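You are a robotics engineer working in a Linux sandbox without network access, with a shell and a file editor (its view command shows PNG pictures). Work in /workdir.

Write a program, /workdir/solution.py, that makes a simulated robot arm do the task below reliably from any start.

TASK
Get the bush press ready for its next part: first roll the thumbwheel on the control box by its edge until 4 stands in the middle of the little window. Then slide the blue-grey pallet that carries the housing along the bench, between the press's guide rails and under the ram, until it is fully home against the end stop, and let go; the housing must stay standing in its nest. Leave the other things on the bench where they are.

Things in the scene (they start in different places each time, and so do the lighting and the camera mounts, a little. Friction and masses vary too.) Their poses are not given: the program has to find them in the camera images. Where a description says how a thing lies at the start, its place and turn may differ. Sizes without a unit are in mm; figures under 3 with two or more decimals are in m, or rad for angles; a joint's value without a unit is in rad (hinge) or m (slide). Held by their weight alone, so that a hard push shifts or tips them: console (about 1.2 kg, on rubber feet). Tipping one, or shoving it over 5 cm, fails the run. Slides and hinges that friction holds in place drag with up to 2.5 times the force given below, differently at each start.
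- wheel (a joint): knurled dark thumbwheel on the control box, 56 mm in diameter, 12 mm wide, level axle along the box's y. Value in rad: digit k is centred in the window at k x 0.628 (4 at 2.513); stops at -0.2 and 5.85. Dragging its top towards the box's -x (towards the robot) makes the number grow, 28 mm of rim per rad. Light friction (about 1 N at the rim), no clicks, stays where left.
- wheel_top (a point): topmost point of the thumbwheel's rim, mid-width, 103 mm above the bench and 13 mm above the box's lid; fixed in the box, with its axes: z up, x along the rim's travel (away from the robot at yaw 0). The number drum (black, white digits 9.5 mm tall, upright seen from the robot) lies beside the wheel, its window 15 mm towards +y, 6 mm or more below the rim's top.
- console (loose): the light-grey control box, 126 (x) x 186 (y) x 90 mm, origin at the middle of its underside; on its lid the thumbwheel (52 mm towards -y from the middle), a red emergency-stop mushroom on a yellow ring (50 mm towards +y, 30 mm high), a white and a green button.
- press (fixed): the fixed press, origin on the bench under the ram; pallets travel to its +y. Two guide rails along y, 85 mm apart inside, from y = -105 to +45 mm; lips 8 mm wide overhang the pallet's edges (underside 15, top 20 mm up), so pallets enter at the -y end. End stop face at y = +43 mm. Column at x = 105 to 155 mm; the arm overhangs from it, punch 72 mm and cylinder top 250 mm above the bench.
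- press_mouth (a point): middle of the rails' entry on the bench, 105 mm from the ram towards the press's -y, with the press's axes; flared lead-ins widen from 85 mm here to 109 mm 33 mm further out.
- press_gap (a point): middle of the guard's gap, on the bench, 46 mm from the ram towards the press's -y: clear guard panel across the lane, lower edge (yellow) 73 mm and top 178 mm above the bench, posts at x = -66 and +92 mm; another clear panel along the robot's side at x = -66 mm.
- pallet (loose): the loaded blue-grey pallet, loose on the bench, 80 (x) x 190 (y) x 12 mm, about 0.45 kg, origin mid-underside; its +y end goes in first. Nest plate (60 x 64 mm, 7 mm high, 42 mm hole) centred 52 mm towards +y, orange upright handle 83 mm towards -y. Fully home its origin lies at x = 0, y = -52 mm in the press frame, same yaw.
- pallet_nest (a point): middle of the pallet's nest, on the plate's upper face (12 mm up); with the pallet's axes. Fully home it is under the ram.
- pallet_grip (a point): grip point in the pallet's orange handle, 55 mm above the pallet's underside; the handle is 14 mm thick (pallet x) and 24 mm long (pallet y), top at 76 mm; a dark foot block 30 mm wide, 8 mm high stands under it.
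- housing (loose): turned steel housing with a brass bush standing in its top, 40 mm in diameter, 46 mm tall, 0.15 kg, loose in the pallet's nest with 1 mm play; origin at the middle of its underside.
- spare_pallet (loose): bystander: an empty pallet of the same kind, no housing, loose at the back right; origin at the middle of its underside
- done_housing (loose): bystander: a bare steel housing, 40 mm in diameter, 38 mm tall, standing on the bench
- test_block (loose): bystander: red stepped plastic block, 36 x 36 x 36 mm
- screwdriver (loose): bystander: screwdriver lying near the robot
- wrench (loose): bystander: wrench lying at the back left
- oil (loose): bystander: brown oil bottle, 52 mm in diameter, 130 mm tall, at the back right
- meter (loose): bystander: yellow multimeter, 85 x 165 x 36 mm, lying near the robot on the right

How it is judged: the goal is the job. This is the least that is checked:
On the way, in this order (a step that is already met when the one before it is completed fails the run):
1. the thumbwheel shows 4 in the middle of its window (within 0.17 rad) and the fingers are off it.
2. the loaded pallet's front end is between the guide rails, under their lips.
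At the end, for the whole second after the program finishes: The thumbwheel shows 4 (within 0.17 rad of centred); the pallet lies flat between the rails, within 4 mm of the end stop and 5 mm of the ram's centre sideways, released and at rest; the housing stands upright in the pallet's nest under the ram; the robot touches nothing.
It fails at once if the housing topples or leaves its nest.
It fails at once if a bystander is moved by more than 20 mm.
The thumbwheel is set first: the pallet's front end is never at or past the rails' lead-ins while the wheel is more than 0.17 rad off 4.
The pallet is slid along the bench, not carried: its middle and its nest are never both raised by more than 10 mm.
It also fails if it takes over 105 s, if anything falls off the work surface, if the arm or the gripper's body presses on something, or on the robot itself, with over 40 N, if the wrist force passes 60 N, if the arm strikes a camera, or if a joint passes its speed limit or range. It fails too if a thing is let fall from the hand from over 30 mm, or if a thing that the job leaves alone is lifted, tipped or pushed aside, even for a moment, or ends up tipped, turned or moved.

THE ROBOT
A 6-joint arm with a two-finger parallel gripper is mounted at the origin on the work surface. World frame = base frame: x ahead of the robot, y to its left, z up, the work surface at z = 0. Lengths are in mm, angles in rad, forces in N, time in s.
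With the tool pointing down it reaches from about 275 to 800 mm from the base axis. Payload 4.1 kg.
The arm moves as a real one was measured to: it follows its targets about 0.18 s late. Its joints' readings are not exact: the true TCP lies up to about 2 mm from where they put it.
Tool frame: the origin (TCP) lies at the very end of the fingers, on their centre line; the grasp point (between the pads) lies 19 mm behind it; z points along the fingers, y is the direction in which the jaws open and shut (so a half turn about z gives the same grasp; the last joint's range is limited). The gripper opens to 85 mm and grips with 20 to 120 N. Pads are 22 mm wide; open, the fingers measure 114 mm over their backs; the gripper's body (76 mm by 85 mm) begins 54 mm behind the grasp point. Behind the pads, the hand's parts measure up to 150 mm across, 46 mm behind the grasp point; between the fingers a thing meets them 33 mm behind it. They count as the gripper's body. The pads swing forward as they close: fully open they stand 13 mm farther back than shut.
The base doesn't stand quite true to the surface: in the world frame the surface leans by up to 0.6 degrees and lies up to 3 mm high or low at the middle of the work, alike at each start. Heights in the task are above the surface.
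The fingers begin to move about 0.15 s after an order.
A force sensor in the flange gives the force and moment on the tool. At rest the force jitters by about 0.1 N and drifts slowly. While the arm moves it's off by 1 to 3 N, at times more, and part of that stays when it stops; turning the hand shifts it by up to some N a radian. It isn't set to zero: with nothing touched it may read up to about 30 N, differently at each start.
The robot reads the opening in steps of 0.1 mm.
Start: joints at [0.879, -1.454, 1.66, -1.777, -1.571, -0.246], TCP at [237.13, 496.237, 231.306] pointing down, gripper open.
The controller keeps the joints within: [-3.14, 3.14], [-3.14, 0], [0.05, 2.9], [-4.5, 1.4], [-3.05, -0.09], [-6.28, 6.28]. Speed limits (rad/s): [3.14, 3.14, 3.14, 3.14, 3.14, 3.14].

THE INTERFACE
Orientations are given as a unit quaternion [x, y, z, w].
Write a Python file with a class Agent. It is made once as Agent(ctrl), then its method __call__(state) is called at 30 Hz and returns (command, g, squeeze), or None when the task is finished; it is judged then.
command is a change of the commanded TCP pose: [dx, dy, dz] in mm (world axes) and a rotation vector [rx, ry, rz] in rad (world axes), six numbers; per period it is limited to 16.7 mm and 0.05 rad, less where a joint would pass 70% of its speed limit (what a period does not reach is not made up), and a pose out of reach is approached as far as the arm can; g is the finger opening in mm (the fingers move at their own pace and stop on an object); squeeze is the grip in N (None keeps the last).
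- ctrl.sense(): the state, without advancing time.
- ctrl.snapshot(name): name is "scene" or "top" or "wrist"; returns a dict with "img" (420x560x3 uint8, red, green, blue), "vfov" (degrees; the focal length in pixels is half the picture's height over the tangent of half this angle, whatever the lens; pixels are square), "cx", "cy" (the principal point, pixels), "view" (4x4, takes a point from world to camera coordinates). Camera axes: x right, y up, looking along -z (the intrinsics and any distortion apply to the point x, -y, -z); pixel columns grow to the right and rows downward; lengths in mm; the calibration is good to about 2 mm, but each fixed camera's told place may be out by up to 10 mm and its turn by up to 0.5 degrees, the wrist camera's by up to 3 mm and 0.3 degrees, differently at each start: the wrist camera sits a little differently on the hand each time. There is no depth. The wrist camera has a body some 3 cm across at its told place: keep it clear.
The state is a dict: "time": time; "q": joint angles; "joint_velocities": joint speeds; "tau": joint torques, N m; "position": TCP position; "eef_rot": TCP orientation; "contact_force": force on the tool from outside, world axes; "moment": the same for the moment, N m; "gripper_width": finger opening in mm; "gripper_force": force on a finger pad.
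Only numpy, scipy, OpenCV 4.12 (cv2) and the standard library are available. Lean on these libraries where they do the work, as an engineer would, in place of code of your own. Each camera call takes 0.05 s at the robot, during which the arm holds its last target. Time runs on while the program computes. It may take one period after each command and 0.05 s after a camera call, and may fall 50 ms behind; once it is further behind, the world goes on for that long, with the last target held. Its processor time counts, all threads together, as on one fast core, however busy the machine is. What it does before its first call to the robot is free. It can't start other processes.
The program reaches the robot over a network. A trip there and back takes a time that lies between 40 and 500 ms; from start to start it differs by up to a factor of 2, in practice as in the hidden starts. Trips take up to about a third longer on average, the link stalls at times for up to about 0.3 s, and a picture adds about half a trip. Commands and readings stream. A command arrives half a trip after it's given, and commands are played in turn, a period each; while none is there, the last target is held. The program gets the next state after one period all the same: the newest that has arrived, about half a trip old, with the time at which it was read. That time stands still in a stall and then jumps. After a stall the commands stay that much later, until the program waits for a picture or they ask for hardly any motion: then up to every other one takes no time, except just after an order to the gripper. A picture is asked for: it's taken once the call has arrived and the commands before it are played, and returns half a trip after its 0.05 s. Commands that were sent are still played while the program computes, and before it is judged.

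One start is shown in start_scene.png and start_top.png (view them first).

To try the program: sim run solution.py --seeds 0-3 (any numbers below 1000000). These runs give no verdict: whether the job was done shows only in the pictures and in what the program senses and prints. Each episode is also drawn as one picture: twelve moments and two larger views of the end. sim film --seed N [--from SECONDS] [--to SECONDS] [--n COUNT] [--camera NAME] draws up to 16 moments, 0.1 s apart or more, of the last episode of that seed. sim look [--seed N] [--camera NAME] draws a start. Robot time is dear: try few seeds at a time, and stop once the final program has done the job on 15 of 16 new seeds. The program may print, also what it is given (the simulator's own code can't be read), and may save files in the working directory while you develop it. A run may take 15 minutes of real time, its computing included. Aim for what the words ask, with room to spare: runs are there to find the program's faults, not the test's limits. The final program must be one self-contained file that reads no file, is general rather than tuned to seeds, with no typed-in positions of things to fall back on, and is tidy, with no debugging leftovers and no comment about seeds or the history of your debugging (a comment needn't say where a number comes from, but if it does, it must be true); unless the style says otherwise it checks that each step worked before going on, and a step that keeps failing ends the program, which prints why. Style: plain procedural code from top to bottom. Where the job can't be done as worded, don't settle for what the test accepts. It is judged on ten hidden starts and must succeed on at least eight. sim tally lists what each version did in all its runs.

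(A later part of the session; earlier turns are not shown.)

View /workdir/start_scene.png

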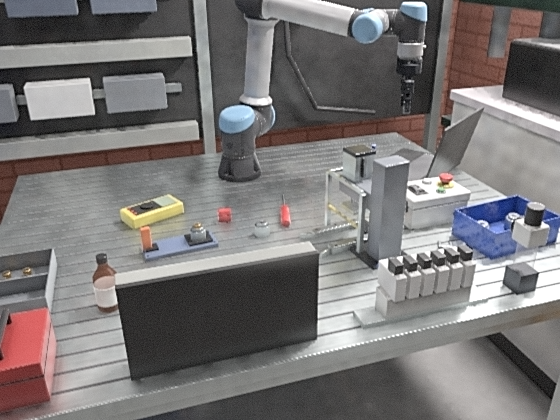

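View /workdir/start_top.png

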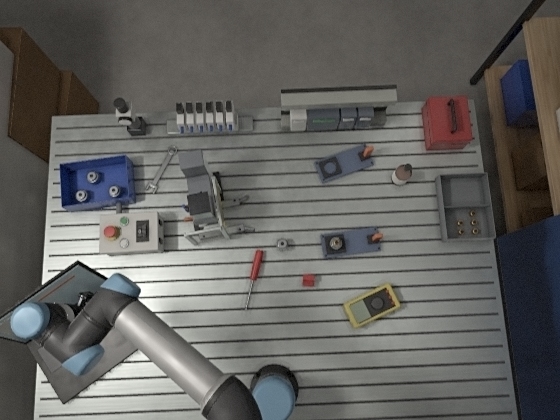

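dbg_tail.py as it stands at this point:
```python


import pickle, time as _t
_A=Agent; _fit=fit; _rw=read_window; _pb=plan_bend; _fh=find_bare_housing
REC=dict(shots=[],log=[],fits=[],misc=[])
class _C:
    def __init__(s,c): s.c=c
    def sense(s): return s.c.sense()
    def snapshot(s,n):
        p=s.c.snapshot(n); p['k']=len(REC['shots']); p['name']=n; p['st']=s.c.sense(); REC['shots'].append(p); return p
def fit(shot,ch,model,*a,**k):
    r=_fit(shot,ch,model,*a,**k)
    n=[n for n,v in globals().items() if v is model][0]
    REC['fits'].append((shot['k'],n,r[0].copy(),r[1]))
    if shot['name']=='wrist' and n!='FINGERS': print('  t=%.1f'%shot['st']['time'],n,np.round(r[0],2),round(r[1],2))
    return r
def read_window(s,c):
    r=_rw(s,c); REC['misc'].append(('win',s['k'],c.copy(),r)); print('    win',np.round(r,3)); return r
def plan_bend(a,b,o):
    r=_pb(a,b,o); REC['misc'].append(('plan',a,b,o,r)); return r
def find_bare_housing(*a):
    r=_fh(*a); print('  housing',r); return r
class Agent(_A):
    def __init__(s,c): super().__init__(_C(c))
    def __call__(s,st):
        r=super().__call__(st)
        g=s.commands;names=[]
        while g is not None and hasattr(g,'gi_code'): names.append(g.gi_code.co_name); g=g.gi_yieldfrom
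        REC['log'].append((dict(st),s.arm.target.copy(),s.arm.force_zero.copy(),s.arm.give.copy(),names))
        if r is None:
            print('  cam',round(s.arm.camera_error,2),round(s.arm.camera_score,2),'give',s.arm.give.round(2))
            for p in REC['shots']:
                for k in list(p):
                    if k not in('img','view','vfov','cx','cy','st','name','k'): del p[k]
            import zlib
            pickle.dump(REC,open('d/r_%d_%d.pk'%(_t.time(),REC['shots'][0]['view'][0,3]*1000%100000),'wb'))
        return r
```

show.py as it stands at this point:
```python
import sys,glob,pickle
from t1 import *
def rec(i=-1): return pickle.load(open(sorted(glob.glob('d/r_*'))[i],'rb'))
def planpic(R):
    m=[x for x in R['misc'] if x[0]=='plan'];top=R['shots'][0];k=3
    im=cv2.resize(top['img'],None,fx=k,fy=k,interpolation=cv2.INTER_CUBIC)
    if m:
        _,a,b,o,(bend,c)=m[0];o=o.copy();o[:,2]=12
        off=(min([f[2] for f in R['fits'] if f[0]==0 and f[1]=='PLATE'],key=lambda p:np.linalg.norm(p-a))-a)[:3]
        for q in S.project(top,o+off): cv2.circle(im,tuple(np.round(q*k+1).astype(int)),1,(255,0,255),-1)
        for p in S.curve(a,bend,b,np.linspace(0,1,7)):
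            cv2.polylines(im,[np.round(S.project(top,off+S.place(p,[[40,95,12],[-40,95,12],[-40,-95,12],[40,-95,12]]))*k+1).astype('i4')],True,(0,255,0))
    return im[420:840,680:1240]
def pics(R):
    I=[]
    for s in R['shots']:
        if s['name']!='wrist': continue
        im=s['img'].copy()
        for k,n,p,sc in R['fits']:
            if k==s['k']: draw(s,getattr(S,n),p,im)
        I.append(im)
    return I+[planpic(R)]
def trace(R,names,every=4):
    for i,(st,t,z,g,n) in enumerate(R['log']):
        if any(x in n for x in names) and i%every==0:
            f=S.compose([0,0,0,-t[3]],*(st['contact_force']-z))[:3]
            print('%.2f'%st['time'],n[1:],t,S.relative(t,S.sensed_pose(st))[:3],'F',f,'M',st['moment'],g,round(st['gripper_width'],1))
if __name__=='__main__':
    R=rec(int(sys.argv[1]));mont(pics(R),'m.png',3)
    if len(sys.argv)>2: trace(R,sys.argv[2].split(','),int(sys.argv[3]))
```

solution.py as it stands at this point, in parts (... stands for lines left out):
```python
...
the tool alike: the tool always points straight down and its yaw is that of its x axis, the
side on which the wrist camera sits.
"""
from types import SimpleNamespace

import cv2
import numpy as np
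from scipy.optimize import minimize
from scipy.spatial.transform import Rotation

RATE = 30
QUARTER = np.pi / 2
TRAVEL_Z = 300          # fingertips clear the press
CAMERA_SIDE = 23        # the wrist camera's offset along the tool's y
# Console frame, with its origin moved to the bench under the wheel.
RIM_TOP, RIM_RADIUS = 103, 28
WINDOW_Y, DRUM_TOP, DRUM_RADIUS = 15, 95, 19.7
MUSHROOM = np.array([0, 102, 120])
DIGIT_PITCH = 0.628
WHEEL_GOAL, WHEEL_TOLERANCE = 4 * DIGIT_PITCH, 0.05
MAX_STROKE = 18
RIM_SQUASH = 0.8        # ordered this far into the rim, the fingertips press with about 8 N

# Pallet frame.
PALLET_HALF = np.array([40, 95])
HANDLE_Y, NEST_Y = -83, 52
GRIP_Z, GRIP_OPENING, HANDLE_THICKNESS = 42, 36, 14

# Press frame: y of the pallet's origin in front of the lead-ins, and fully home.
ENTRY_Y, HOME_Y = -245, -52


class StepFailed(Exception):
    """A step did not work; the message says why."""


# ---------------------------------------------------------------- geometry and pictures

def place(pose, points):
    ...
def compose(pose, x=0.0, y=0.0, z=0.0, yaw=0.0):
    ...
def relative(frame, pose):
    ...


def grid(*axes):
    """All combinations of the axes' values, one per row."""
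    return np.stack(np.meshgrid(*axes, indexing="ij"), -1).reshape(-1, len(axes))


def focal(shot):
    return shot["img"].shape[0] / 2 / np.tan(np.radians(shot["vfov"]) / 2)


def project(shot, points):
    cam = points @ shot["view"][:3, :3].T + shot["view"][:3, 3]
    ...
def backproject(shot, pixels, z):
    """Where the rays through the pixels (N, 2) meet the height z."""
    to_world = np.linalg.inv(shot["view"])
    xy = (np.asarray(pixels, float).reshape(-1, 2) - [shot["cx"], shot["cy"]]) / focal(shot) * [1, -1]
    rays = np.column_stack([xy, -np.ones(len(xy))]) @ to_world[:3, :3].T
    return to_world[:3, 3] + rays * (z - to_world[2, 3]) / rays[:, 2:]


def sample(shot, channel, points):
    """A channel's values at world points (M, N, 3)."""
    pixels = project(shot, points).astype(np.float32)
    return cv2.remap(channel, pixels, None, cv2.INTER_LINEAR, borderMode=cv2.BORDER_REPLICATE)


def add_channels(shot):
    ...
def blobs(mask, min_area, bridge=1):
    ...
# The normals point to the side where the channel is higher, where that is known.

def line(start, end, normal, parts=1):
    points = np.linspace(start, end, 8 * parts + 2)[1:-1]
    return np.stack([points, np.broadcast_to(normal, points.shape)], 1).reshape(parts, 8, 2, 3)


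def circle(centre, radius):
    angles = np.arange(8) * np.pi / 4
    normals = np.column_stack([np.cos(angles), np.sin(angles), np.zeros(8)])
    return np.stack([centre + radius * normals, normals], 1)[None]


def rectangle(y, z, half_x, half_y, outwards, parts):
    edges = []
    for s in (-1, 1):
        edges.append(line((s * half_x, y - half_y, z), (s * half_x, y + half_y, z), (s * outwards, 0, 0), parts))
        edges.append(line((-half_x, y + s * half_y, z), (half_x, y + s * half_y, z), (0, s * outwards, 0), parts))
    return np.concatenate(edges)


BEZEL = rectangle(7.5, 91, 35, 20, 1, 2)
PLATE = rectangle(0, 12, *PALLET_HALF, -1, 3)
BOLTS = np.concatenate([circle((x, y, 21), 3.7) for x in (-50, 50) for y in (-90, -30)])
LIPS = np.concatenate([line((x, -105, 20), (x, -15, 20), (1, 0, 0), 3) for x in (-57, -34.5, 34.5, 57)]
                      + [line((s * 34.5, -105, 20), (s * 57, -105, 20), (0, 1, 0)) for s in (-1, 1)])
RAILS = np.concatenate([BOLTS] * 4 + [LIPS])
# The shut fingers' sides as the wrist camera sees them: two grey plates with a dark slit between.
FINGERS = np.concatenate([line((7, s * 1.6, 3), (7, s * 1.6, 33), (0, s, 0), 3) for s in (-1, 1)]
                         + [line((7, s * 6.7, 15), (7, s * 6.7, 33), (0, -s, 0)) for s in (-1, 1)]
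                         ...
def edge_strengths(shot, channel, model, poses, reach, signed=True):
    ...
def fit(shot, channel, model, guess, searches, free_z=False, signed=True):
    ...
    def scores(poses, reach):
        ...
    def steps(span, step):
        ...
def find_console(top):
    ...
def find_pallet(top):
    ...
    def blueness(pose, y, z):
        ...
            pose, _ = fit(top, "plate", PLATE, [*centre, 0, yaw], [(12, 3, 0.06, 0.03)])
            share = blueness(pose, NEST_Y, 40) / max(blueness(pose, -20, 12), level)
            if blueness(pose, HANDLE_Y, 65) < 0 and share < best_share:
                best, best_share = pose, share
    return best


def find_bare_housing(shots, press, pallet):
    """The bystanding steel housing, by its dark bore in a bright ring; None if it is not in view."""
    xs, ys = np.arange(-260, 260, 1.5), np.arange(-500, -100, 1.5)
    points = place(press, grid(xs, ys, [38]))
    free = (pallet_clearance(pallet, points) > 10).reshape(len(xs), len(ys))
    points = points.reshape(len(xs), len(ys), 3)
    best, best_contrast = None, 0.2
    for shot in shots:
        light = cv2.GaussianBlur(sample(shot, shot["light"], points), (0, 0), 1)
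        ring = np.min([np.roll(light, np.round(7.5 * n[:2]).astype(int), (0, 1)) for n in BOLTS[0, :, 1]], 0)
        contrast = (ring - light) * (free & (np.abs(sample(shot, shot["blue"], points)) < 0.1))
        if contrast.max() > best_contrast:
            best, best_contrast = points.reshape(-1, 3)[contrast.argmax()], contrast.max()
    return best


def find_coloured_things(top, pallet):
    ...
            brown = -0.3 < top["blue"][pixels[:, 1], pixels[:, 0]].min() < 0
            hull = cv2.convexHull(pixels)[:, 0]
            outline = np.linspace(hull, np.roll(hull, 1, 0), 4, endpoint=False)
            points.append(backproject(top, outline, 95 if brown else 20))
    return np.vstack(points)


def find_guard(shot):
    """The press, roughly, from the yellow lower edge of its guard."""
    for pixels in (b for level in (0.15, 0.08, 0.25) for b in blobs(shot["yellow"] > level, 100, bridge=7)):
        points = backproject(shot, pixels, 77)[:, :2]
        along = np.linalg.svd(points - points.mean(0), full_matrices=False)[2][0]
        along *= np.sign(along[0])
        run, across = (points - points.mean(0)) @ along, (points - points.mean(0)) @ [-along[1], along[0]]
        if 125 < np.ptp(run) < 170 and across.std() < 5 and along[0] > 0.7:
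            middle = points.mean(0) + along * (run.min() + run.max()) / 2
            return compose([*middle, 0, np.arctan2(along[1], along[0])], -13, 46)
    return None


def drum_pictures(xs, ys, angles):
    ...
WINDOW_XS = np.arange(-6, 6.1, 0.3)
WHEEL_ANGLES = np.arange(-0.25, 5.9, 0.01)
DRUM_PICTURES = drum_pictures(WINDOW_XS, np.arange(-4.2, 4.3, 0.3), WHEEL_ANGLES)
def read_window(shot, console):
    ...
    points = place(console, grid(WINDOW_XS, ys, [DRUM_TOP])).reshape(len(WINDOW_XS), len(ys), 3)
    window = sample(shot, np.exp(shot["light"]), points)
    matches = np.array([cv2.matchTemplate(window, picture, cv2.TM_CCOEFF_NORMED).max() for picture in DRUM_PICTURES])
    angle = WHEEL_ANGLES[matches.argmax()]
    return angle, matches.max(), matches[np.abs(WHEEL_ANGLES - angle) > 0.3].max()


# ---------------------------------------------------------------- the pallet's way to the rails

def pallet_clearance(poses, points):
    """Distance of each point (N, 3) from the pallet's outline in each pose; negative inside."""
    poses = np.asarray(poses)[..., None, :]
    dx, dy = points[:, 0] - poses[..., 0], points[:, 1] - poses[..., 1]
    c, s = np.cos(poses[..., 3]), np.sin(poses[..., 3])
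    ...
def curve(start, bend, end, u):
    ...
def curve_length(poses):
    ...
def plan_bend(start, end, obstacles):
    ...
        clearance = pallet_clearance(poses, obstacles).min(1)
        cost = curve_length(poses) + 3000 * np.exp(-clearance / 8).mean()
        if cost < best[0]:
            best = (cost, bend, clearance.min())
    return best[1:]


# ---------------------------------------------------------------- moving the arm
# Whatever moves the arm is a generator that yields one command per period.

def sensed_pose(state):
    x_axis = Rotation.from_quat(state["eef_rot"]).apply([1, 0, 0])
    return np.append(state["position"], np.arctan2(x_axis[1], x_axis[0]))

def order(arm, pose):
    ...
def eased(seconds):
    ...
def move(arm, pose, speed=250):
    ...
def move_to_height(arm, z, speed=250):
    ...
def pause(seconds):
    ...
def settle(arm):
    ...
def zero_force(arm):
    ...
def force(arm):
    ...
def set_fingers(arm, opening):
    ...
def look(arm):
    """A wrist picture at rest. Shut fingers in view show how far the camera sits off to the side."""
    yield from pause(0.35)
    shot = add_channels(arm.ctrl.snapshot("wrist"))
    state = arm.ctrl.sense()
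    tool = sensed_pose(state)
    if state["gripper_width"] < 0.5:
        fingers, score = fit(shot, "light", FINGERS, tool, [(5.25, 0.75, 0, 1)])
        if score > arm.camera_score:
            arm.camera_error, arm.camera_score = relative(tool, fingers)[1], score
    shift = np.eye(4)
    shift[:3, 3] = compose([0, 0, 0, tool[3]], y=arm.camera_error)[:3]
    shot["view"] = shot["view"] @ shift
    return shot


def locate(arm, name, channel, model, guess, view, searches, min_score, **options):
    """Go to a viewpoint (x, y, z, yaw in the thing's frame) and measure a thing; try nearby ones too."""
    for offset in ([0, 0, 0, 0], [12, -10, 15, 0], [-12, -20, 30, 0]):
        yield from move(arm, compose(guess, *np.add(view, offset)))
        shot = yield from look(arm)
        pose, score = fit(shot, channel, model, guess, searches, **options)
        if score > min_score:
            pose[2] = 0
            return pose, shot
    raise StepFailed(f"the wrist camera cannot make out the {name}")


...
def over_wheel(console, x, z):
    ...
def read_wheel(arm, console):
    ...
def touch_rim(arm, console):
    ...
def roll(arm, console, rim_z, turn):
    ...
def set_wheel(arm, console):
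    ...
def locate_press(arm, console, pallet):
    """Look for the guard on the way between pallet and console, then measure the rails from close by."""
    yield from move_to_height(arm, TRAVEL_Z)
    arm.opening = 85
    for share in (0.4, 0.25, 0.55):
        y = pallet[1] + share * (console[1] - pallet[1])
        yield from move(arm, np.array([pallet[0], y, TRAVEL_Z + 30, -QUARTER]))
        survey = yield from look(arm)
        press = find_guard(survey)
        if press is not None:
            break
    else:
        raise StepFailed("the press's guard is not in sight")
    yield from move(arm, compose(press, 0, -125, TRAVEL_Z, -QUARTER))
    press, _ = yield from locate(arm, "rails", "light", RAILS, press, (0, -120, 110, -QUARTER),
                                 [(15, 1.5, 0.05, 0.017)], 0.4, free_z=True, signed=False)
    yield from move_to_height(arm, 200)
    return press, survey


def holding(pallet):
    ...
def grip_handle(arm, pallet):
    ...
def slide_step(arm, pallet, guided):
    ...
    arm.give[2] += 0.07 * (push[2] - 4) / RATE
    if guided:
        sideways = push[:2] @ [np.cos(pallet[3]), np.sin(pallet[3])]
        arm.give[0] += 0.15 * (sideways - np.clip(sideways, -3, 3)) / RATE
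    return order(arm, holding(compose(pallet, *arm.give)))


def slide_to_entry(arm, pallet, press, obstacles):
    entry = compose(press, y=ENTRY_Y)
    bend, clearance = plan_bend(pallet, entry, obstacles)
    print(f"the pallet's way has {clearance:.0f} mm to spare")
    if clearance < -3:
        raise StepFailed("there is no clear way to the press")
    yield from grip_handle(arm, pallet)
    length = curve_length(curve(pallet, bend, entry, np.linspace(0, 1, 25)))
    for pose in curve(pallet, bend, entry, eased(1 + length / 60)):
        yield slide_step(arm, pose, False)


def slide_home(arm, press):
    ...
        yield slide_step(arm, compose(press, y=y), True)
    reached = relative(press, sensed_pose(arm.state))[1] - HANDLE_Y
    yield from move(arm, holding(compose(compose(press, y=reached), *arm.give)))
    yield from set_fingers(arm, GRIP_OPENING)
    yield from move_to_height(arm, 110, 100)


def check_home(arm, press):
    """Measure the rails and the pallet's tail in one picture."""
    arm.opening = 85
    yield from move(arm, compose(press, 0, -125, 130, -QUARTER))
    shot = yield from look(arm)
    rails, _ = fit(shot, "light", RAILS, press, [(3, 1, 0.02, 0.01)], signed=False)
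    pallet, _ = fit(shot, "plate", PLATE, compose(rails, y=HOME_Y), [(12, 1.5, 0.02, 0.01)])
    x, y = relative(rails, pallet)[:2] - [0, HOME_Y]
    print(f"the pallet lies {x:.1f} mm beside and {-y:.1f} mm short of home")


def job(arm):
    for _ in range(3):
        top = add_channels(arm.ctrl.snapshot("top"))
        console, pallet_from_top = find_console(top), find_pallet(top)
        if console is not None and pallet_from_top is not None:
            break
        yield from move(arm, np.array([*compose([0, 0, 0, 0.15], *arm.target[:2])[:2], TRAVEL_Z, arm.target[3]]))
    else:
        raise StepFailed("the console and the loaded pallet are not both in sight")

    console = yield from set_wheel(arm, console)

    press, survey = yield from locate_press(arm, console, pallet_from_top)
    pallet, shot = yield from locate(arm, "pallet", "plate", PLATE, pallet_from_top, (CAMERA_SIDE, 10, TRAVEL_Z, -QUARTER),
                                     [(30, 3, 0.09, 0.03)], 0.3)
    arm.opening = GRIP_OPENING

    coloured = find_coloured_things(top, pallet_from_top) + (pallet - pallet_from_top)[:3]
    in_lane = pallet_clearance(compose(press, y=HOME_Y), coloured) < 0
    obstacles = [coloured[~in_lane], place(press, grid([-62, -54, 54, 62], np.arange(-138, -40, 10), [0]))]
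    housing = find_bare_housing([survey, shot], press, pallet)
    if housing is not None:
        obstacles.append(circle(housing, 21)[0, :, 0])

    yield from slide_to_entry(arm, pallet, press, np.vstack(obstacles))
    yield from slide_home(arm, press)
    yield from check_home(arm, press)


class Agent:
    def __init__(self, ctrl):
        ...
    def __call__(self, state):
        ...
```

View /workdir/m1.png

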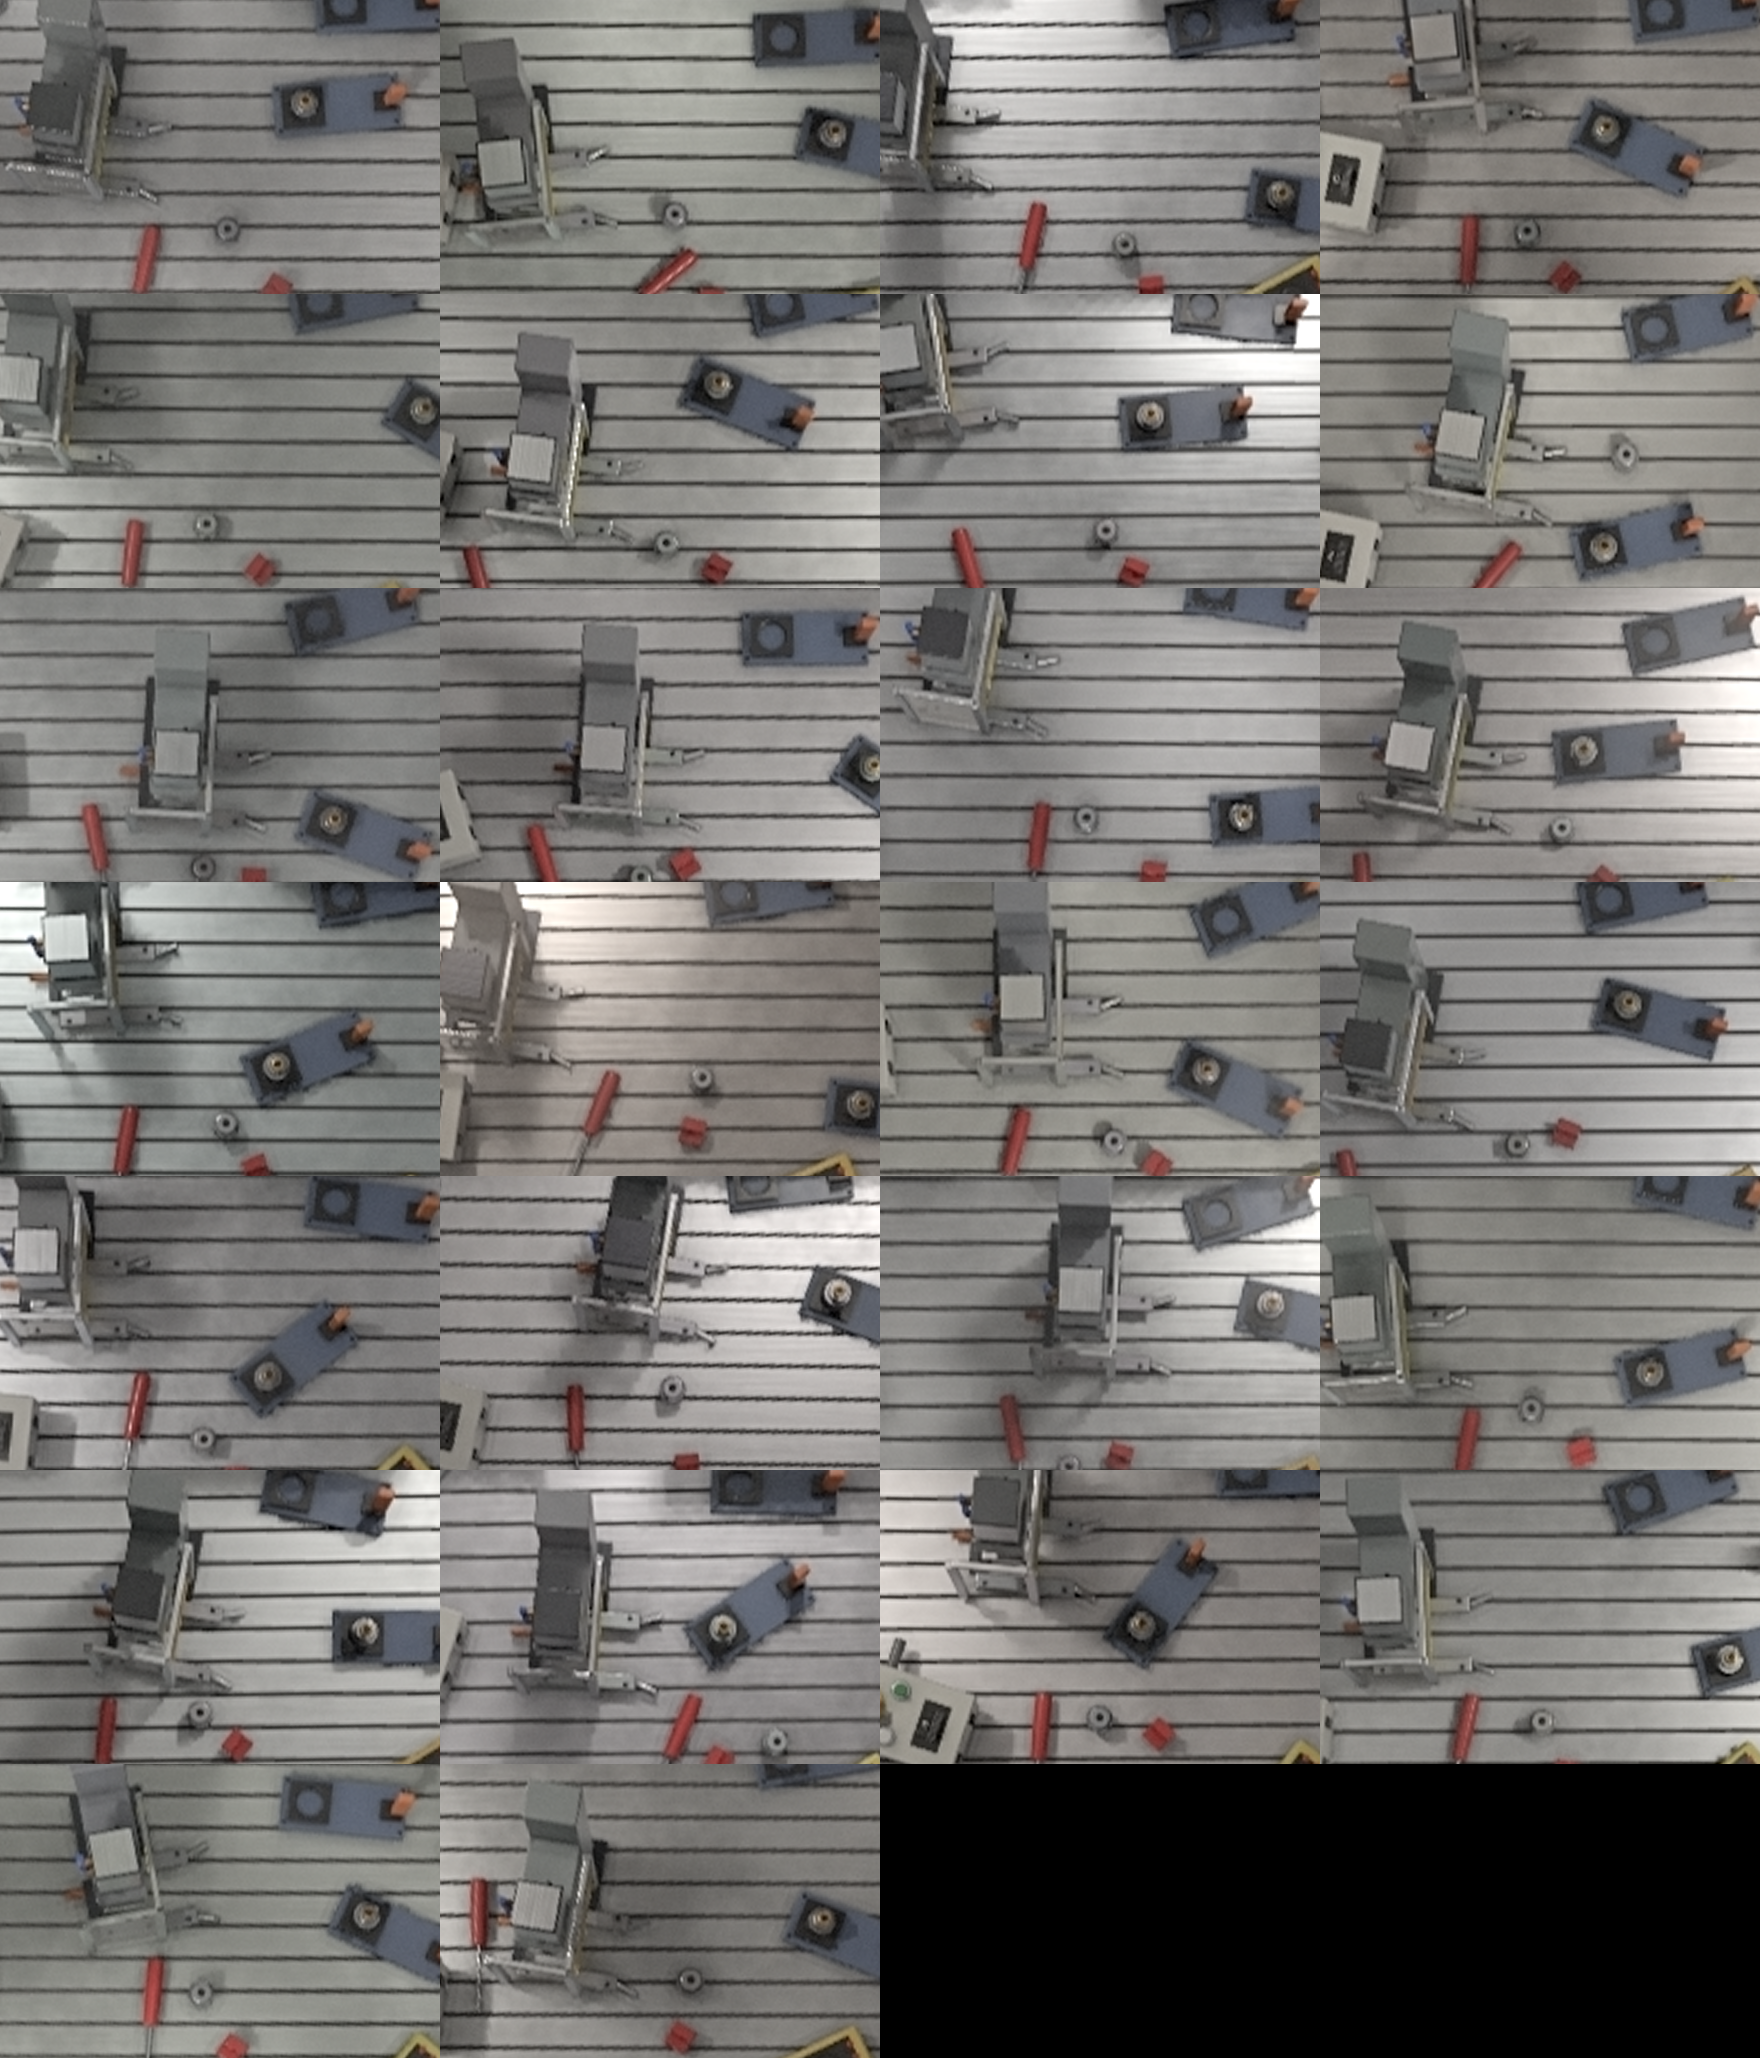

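```bash
cd /workdir; python3 - <<'E'
s=open('solution.py').read()
def cut(a,b,new):
    global s
    i=s.index(a); j=s.index(b,i); s=s[:i]+new+s[j:]
cut('def find_bare_housing','def find_guard','''def in_view(shot, points):
    """Which points a wrist picture shows, above the rows that the fingers cover."""
    u, v = np.moveaxis(project(shot, points), -1, 0)
    return (u > 4) & (u < shot["img"].shape[1] - 5) & (v > 4) & (v < 275)


def bench_map(press, z):
    """World points (rows, columns, 3) of a fine grid over the bench in front of the press."""
    xs, ys = np.arange(-330, 330, MAP_STEP), np.arange(-700, -100, MAP_STEP)
    return place(press, grid(xs, ys, [z])).reshape(len(xs), len(ys), 3)


def find_bare_housing(shots, press, pallet):
    """Points around the bystanding steel housing, found by its dark bore in a bright ring."""
    points = bench_map(press, 38)
    free = pallet_clearance(pallet, points.reshape(-1, 3)).reshape(points.shape[:2]) > 12
    shifts = np.round(11 / MAP_STEP * ring(8)[:, :2]).astype(int)
    found = []
    for shot in shots:
        light = cv2.GaussianBlur(sample(shot, shot["light"], points), (0, 0), 1)
        contrast = np.min([np.roll(light, shift, (0, 1)) for shift in shifts], 0) - light
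        contrast *= free & in_view(shot, points) & (np.abs(sample(shot, shot["blue"], points)) < 0.08)
        if contrast.max() > 0.2:
            guess = np.append(points.reshape(-1, 3)[contrast.argmax(), :2], [0, 0])
            centre, _ = fit(shot, "light", BORE, guess, [(3, 1, 0, 1)])
            if all(np.linalg.norm(centre - other) > 10 for other in found):
                found.append(centre)
    return np.vstack([np.empty((0, 3))] + [centre[:3] + 20 * ring(24) for centre in found])


def find_coloured_things(top, shots, press, pallet):
    """Points around the coloured bystanders: where every wrist picture that covers a spot shows colour."""
    def coloured(shot):
        colour = np.abs(shot["blue"])
        edge = np.maximum(0.08, 0.4 * cv2.dilate(colour, np.ones((7, 7), np.uint8)))
        return sample(shot, colour - edge, points) > 0

    points = bench_map(press, 6)
    seen = np.array([in_view(shot, points) for shot in shots])
    taken = np.all(np.array([coloured(shot) for shot in shots]) | ~seen, 0) & (seen.any(0) | coloured(top))
    taken &= pallet_clearance(pallet, points.reshape(-1, 3)).reshape(taken.shape) > 7
    taken = cv2.morphologyEx(taken.astype(np.uint8), cv2.MORPH_OPEN, np.ones((5, 5), np.uint8))
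    contours, _ = cv2.findContours(taken, cv2.RETR_EXTERNAL, cv2.CHAIN_APPROX_NONE)
    return np.vstack([np.empty((0, 3))] + [points[c[::3, 0, 1], c[::3, 0, 0]] for c in contours])


def find_bottle(top):
    """Points around the oil bottle, found by its dull brown shoulder, with room for the hand."""
    points = [np.empty((0, 3))]
    for pixels in blobs(top["blue"] < -0.06, 40):
        shoulder = backproject(top, pixels, 95)
        size = np.ptp(shoulder[:, :2], axis=0)
        if top["blue"][pixels[:, 1], pixels[:, 0]].min() > -0.3 and 25 < size.min() and size.max() < 90:
            points.append(shoulder.mean(0) + 30 * ring(24))
    return np.vstack(points)


''')
s=s.replace('''def focal(shot):''','''def ring(count):
    """Unit vectors (count, 3) evenly spread around the vertical."""
    angles = np.arange(count) * 2 * np.pi / count
    return np.column_stack([np.cos(angles), np.sin(angles), np.zeros(count)])


def focal(shot):''')
cut('def circle(','def rectangle','''def circle(centre, radius):
    return np.stack([centre + radius * ring(8), ring(8)], 1)[None]


''')
s=s.replace("BOLTS = np","BORE = circle((0, 0, 38), 6)\nBOLTS = np")
cut('# Press frame: y of','class StepFailed','''# Press frame.
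HOME_Y = -52            # the pallet's origin, fully home
MOUTH, FLARE = (42.5, -105), (54.5, -138)   # inner corners of a rail's entry and of its lead-in's tip
MAP_STEP = 1.5


''')
cut("# ---------------------------------------------------------------- the pallet's way","# ---------------------------------------------------------------- moving",'''# ---------------------------------------------------------------- the pallet's way, in the press frame

def pallet_clearance(poses, points):
    """Distance of each point (N, 3) from the pallet's outline in each pose; negative inside."""
    poses, points = np.asarray(poses, np.float32)[..., None, :], np.asarray(points, np.float32)
    dx, dy = points[:, 0] - poses[..., 0], points[:, 1] - poses[..., 1]
    c, s = np.cos(poses[..., 3]), np.sin(poses[..., 3])
    x, y = np.abs(c * dx + s * dy) - HALF_WIDTH, np.abs(c * dy - s * dx) - HALF_LENGTH
    return np.sqrt(np.maximum(x, 0) ** 2 + np.maximum(y, 0) ** 2) + np.minimum(np.maximum(x, y), 0)


def least_clearance(poses, points):
    """The pallet's distance from the nearest of the points in each pose, up to 60."""
    return pallet_clearance(poses, points).min(1, initial=60)


def crowding(clearance):
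    """What a millimetre of way costs at this distance from a bystander."""
    return 10 * np.exp(-clearance / 8) + 60 * np.exp(-np.maximum(clearance, -20) / 2)


def travelled(poses):
    """Distance along a path of pallet poses, with the way its ends travel in turning."""
    steps = np.linalg.norm(np.diff(poses, axis=0) * [1, 1, 0, HALF_LENGTH], axis=1)
    return np.append(0, np.cumsum(steps))


def lane_lattice():
    """Pallet poses by the y and x of the nose and by yaw, and what they cost for nearness to the rails."""
    axes = np.arange(-162, 34, LANE_STEP), np.arange(-24, 24.1, 0.5), np.arange(-55, 56) * 0.008
    y, x, yaw = grid(*axes).T
    poses = np.column_stack([x + HALF_LENGTH * np.sin(yaw), y - HALF_LENGTH * np.cos(yaw), 0 * x, yaw])
    nose = place(poses, grid([-HALF_WIDTH, HALF_WIDTH], [HALF_LENGTH], [0]))
    wall = np.interp(nose[..., 1], [FLARE[1] - 10, FLARE[1], MOUTH[1]], [100, FLARE[0], MOUTH[0]])
    corners = [(side * x, y, 0) for side in (-1, 1) for x, y in (MOUTH, FLARE)]
    play = np.minimum((wall - np.abs(nose[..., 0])).min(1), least_clearance(poses, corners))
    cost = np.where(play > 0, 10 * np.exp(-np.maximum(play, 0) / 0.7) + 0.003 * x ** 2 + 20 * yaw ** 2, np.inf)
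    shape = [len(axis) for axis in axes]
    return poses.reshape(*shape, 4), LANE_STEP * cost.reshape(shape)


LANE_POSES, LANE_COSTS = lane_lattice()
LEAD_INS = grid([-62, -54, 54, 62], np.arange(FLARE[1], -40, 8), [0])


def plan_lanes(obstacles):
    """Cheapest ways (cost, poses) into the rails: freely chosen, and slanting in from either side."""
    slews = grid(np.arange(-3, 4), np.arange(-3, 4))
    slew_costs = 0.3 * (slews ** 2).sum(1)
    near = obstacles[(np.abs(obstacles[:, 0]) < 160) & (obstacles[:, 1] > -400)]
    to_go = LANE_COSTS.copy()
    for i in reversed(range(len(to_go))):
        free = np.isfinite(to_go[i])
        to_go[i][free] += LANE_STEP * crowding(least_clearance(LANE_POSES[i][free], near))
        if i + 1 < len(to_go):
            to_go[i] += grey_erosion(to_go[i + 1], structure=-slew_costs.reshape(7, 7), mode="nearest")
    yaws = LANE_POSES[0, ..., 3]
    for allowed in (np.abs(yaws) < 0.15, yaws > 0.15, yaws < -0.15):
        cell = np.unravel_index(np.where(allowed, to_go[0], np.inf).argmin(), yaws.shape)
        cost, poses = to_go[0][cell], [LANE_POSES[0][cell]]
        for i in range(1, len(to_go)):
            cells = np.clip(cell + slews, 0, np.subtract(yaws.shape, 1))
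            cell = tuple(cells[(to_go[i][tuple(cells.T)] + slew_costs).argmin()])
            poses.append(LANE_POSES[i][cell])
        yield cost, np.array(poses)


def plan_approach(start, end, obstacles):
    """The cheapest cubic Bezier curve (cost, poses) between two pallet poses."""
    def curve(bends, count=30):
        u = np.linspace(0, 1, count)[:, None]
        first, second = np.insert(bends.reshape(2, 3), 2, 0, axis=1) * [1, 1, 1, 1 / HALF_LENGTH]
        return start + u * (end - start) + 3 * u * (1 - u) * ((1 - u) * first + u * second)

    def cost(bends):
        poses = curve(bends)
        return np.trapezoid(1 + crowding(least_clearance(poses, obstacles)), travelled(poses))

    obstacles = obstacles[pallet_clearance(curve(np.zeros(6)), obstacles).min(0) < 130]
    guess = min(np.tile(grid([-120, -60, 0, 60, 120], [-120, -60, 0, 60], [-40, 0, 40]), 2).astype(float), key=cost)
    best = minimize(cost, guess, method="Nelder-Mead",
                    options={"initial_simplex": np.vstack([guess, guess + 30 * np.eye(6)]), "maxfev": 300})
    return best.fun, curve(best.x, 60)


def plan_way(start, obstacles):
    """Pallet poses from its start to just short of home, clear of the bystanders."""
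    ways = []
    for lane_cost, lane in plan_lanes(obstacles):
        cost, approach = plan_approach(start, lane[0], np.vstack([obstacles, LEAD_INS]))
        ways.append((lane_cost + cost, np.vstack([approach[:-1], lane])))
    way = gaussian_filter1d(min(ways, key=lambda w: w[0])[1], 1.2, axis=0, mode="nearest")
    way[0] = start
    clearance = least_clearance(way, obstacles).min()
    if clearance < 0:
        raise StepFailed("a bystander blocks the way into the rails, and it is not to be moved")
    print(f"the pallet's way passes the bystanders at {clearance:.0f} mm or more")
    return way


''')
s=s.replace("PALLET_HALF = np.array([40, 95])","HALF_WIDTH, HALF_LENGTH = 40, 95").replace("*PALLET_HALF","HALF_WIDTH, HALF_LENGTH")
s=s.replace("MAP_STEP = 1.5","MAP_STEP, LANE_STEP = 1.5, 3")
s=s.replace("from scipy.optimize","from scipy.ndimage import gaussian_filter1d, grey_erosion\nfrom scipy.optimize")
s=s.replace("RIM_SQUASH = 0.8        # ordered this far into the rim, the fingertips press with about 8 N","RIM_SQUASH = 1.0        # ordered this far into the rim, the fingertips press with about 7 N")
s=s.replace("    yield from move_to_height(arm, 200)\n","")
cut('def slide_to_entry','def check_home','''def slide_along(arm, press, way):
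    """Follow the planned way, more slowly near the rails."""
    pace = np.interp(way[1:, 1] + HALF_LENGTH, [-200, -150], [70, 30])
    times = np.append(0, np.cumsum(np.diff(travelled(way)) / pace))
    clock = np.arange(-0.5, times[-1] + 0.5, 1 / RATE)
    poses = np.column_stack([np.interp(clock, times, values) for values in way.T])
    for pose in gaussian_filter1d(poses, 3, axis=0, mode="nearest"):
        yield slide_step(arm, compose(press, *pose), pose[1] + HALF_LENGTH > FLARE[1])


def push_home(arm, press, pose):
    """Creep on until the end stop pushes back, ease off and let go."""
    forward = np.array([-np.sin(press[3]), np.cos(press[3]), 0])
    drag = []
    while len(drag) < RATE or drag[-1] < np.median(drag[:RATE]) + 7:
        if pose[1] > HOME_Y + 10:
            raise StepFailed("the pallet did not meet the end stop")
        pose = pose + [0, 3 / RATE, 0, 0]
        yield slide_step(arm, compose(press, *pose), True)
        drag.append(-force(arm) @ forward)
    yield from move(arm, arm.target + np.append(forward, 0) * ((arm.state["position"] - arm.target[:3]) @ forward))
    yield from set_fingers(arm, GRIP_OPENING)
    yield from move_to_height(arm, 110, 100)


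''')
cut('    pallet, shot = yield from locate(arm, "pallet"','class Agent','''    yield from move(arm, compose(press, 0, -260, TRAVEL_Z, -QUARTER))
    lane_shot = yield from look(arm)
    pallet, pallet_shot = yield from locate(arm, "pallet", "plate", PLATE, pallet_from_top,
                                            (CAMERA_SIDE, 10, TRAVEL_Z, -QUARTER), [(30, 3, 0.09, 0.03)], 0.3)
    arm.opening = GRIP_OPENING

    shots, top = [lane_shot, survey, pallet_shot], shifted(top, (pallet - pallet_from_top)[:3])
    obstacles = np.vstack([find_bare_housing(shots, press, pallet), find_coloured_things(top, shots, press, pallet),
                           find_bottle(top)])
    obstacles = place([0, 0, 0, -press[3]], obstacles - press[:3])
    way = plan_way(relative(press, pallet), obstacles[obstacles[:, 1] < MOUTH[1]])

    yield from grip_handle(arm, pallet)
    yield from slide_along(arm, press, way)
    yield from push_home(arm, press, way[-1])
    yield from check_home(arm, press)


''')
cut('''    shift = np.eye(4)
    shift[:3, 3] = compose''','def locate(','''    return shifted(shot, -compose([0, 0, 0, tool[3]], y=arm.camera_error)[:3])


''')
s=s.replace('''def sample(shot''','''def shifted(shot, offset):
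    """The picture with its camera's told place moved by an offset."""
    view = shot["view"].copy()
    view[:3, 3] -= view[:3, :3] @ offset
    return {**shot, "view": view}


def sample(shot''',1)
open('solution.py','w').write(s)
d=open('dbg_tail.py').read()
d=d.replace("_pb=plan_bend","_pb=plan_way").replace('''def plan_bend(a,b,o):
    r=_pb(a,b,o); REC['misc'].append(('plan',a,b,o,r)); return r''','''def plan_way(a,o):
    m=['plan',a,o,None]; REC['misc'].append(m); m[3]=_pb(a,o); return m[3]''').replace("print('  housing',r)","print('  housing',[relative(a[1],np.r_[c,0])[:2] for c in r.reshape(-1,24,3).mean(1)])").replace("import pickle,","np.set_printoptions(precision=2,suppress=True)\nimport pickle,")
open('dbg_tail.py','w').write(d)
d=open('show.py').read()
i=d.index('def planpic');j=d.index('def pics')
d=d[:i]+'''def waypic(a,o,way):
    im=np.full((420,560,3),255,'u1');px=lambda P:np.round(np.stack([40-P[:,1]*.85,210-P[:,0]*.85],1)).astype('i4')
    for p in ([a] if way is None else way[::8]): cv2.polylines(im,[px(S.place(p,[[40,95,12],[-40,95,12],[-40,-95,12],[40,-95,12]]))],True,(0,160,0))
    for s in(-1,1): cv2.polylines(im,[px(np.array([[s*42.5,45],[s*42.5,-105],[s*54.5,-138]]))],False,(0,0,0))
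    for q in px(o): cv2.circle(im,tuple(q),1,(255,0,0),-1)
    return im
def planpic(R):
    m=[x for x in R['misc'] if x[0]=='plan']
    return waypic(*m[0][1:]) if m else R['shots'][0]['img']
'''+d[j:]
open('show.py','w').write(d)
E
cat > t4.py <<'E'
from show import *
sq=lambda x,y,t:S.place([x,y,0,t],np.vstack([S.grid([-19,19],np.arange(-19,20,4.75),[0]),S.grid(np.arange(-19,20,4.75),[-19,19],[0])]))
h=lambda x,y:np.array([x,y,0])+20*S.ring(24)
I=[]
for st,o in [([90,-440,0,-.2],[h(-23,-213)]),([150,-400,0,-.1],[h(-68,-205),sq(-45,-280,.6)]),([-70,-260,0,.4],[h(68,-250)]),([150,-300,0,-.3],[h(-56,-190),sq(-75,-270,.6)]),
  ([-110,-480,0,0],[h(-62,-290),sq(-130,-280,.6)]),([-40,-260,0,.93],[h(-200,-200)]),([100,-400,0,0],[h(-50,-240)]),([-100,-480,0,0],[sq(-30,-320,.3)]),([100,-400,0,0],[h(-150,-240)])]:
    o=np.vstack(o);t=time.time()
    try: w=S.plan_way(np.array(st,float),o)
    except S.StepFailed as e: print(e);w=None
    print(time.time()-t, None if w is None else (w[59],w[-1]));I.append(waypic(np.array(st),o,w))
mont(I)
E
time python3 t4.py
```

View /workdir/m.png

```text
a bystander blocks the way into the rails, and it is not to be moved
0.15851235389709473 None
the pallet's way passes the bystanders at 9 mm or more
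0.19023847579956055 (array([  34.23, -253.32,    0.  ,    0.26]), array([  0.  , -63.35,   0.  ,   0.  ]))
the pallet's way passes the bystanders at 14 mm or more
0.15916180610656738 (array([ -17.27, -255.16,    0.  ,   -0.13]), array([  0.  , -63.35,   0.  ,   0.  ]))
the pallet's way passes the bystanders at 2 mm or more
0.1891465187072754 (array([  30.6 , -254.44,    0.  ,    0.17]), array([  0.  , -63.35,   0.  ,   0.  ]))
the pallet's way passes the bystanders at 18 mm or more
0.18668103218078613 (array([  18.9 , -255.67,    0.  ,    0.14]), array([  0.  , -63.35,   0.  ,   0.  ]))
the pallet's way passes the bystanders at 50 mm or more
0.132920503616333 (array([  -0.33, -256.18,    0.  ,    0.01]), array([  0.  , -63.35,   0.  ,   0.  ]))
the pallet's way passes the bystanders at 2 mm or more
0.15671825408935547 (array([  33.19, -253.66,    0.  ,    0.24]), array([  0.  , -63.35,   0.  ,   0.  ]))
the pallet's way passes the bystanders at 11 mm or more
0.16526079177856445 (array([  34.82, -253.37,    0.  ,    0.28]), array([  0.  , -63.35,   0.  ,   0.  ]))
the pallet's way passes the bystanders at 60 mm or more
0.1534714698791504 (array([   0.17, -256.09,    0.  ,   -0.  ]), array([  0.  , -63.35,   0.  ,   0.  ]))

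real	0m2.229s
user	0m2.574s
sys	0m0.211s
```

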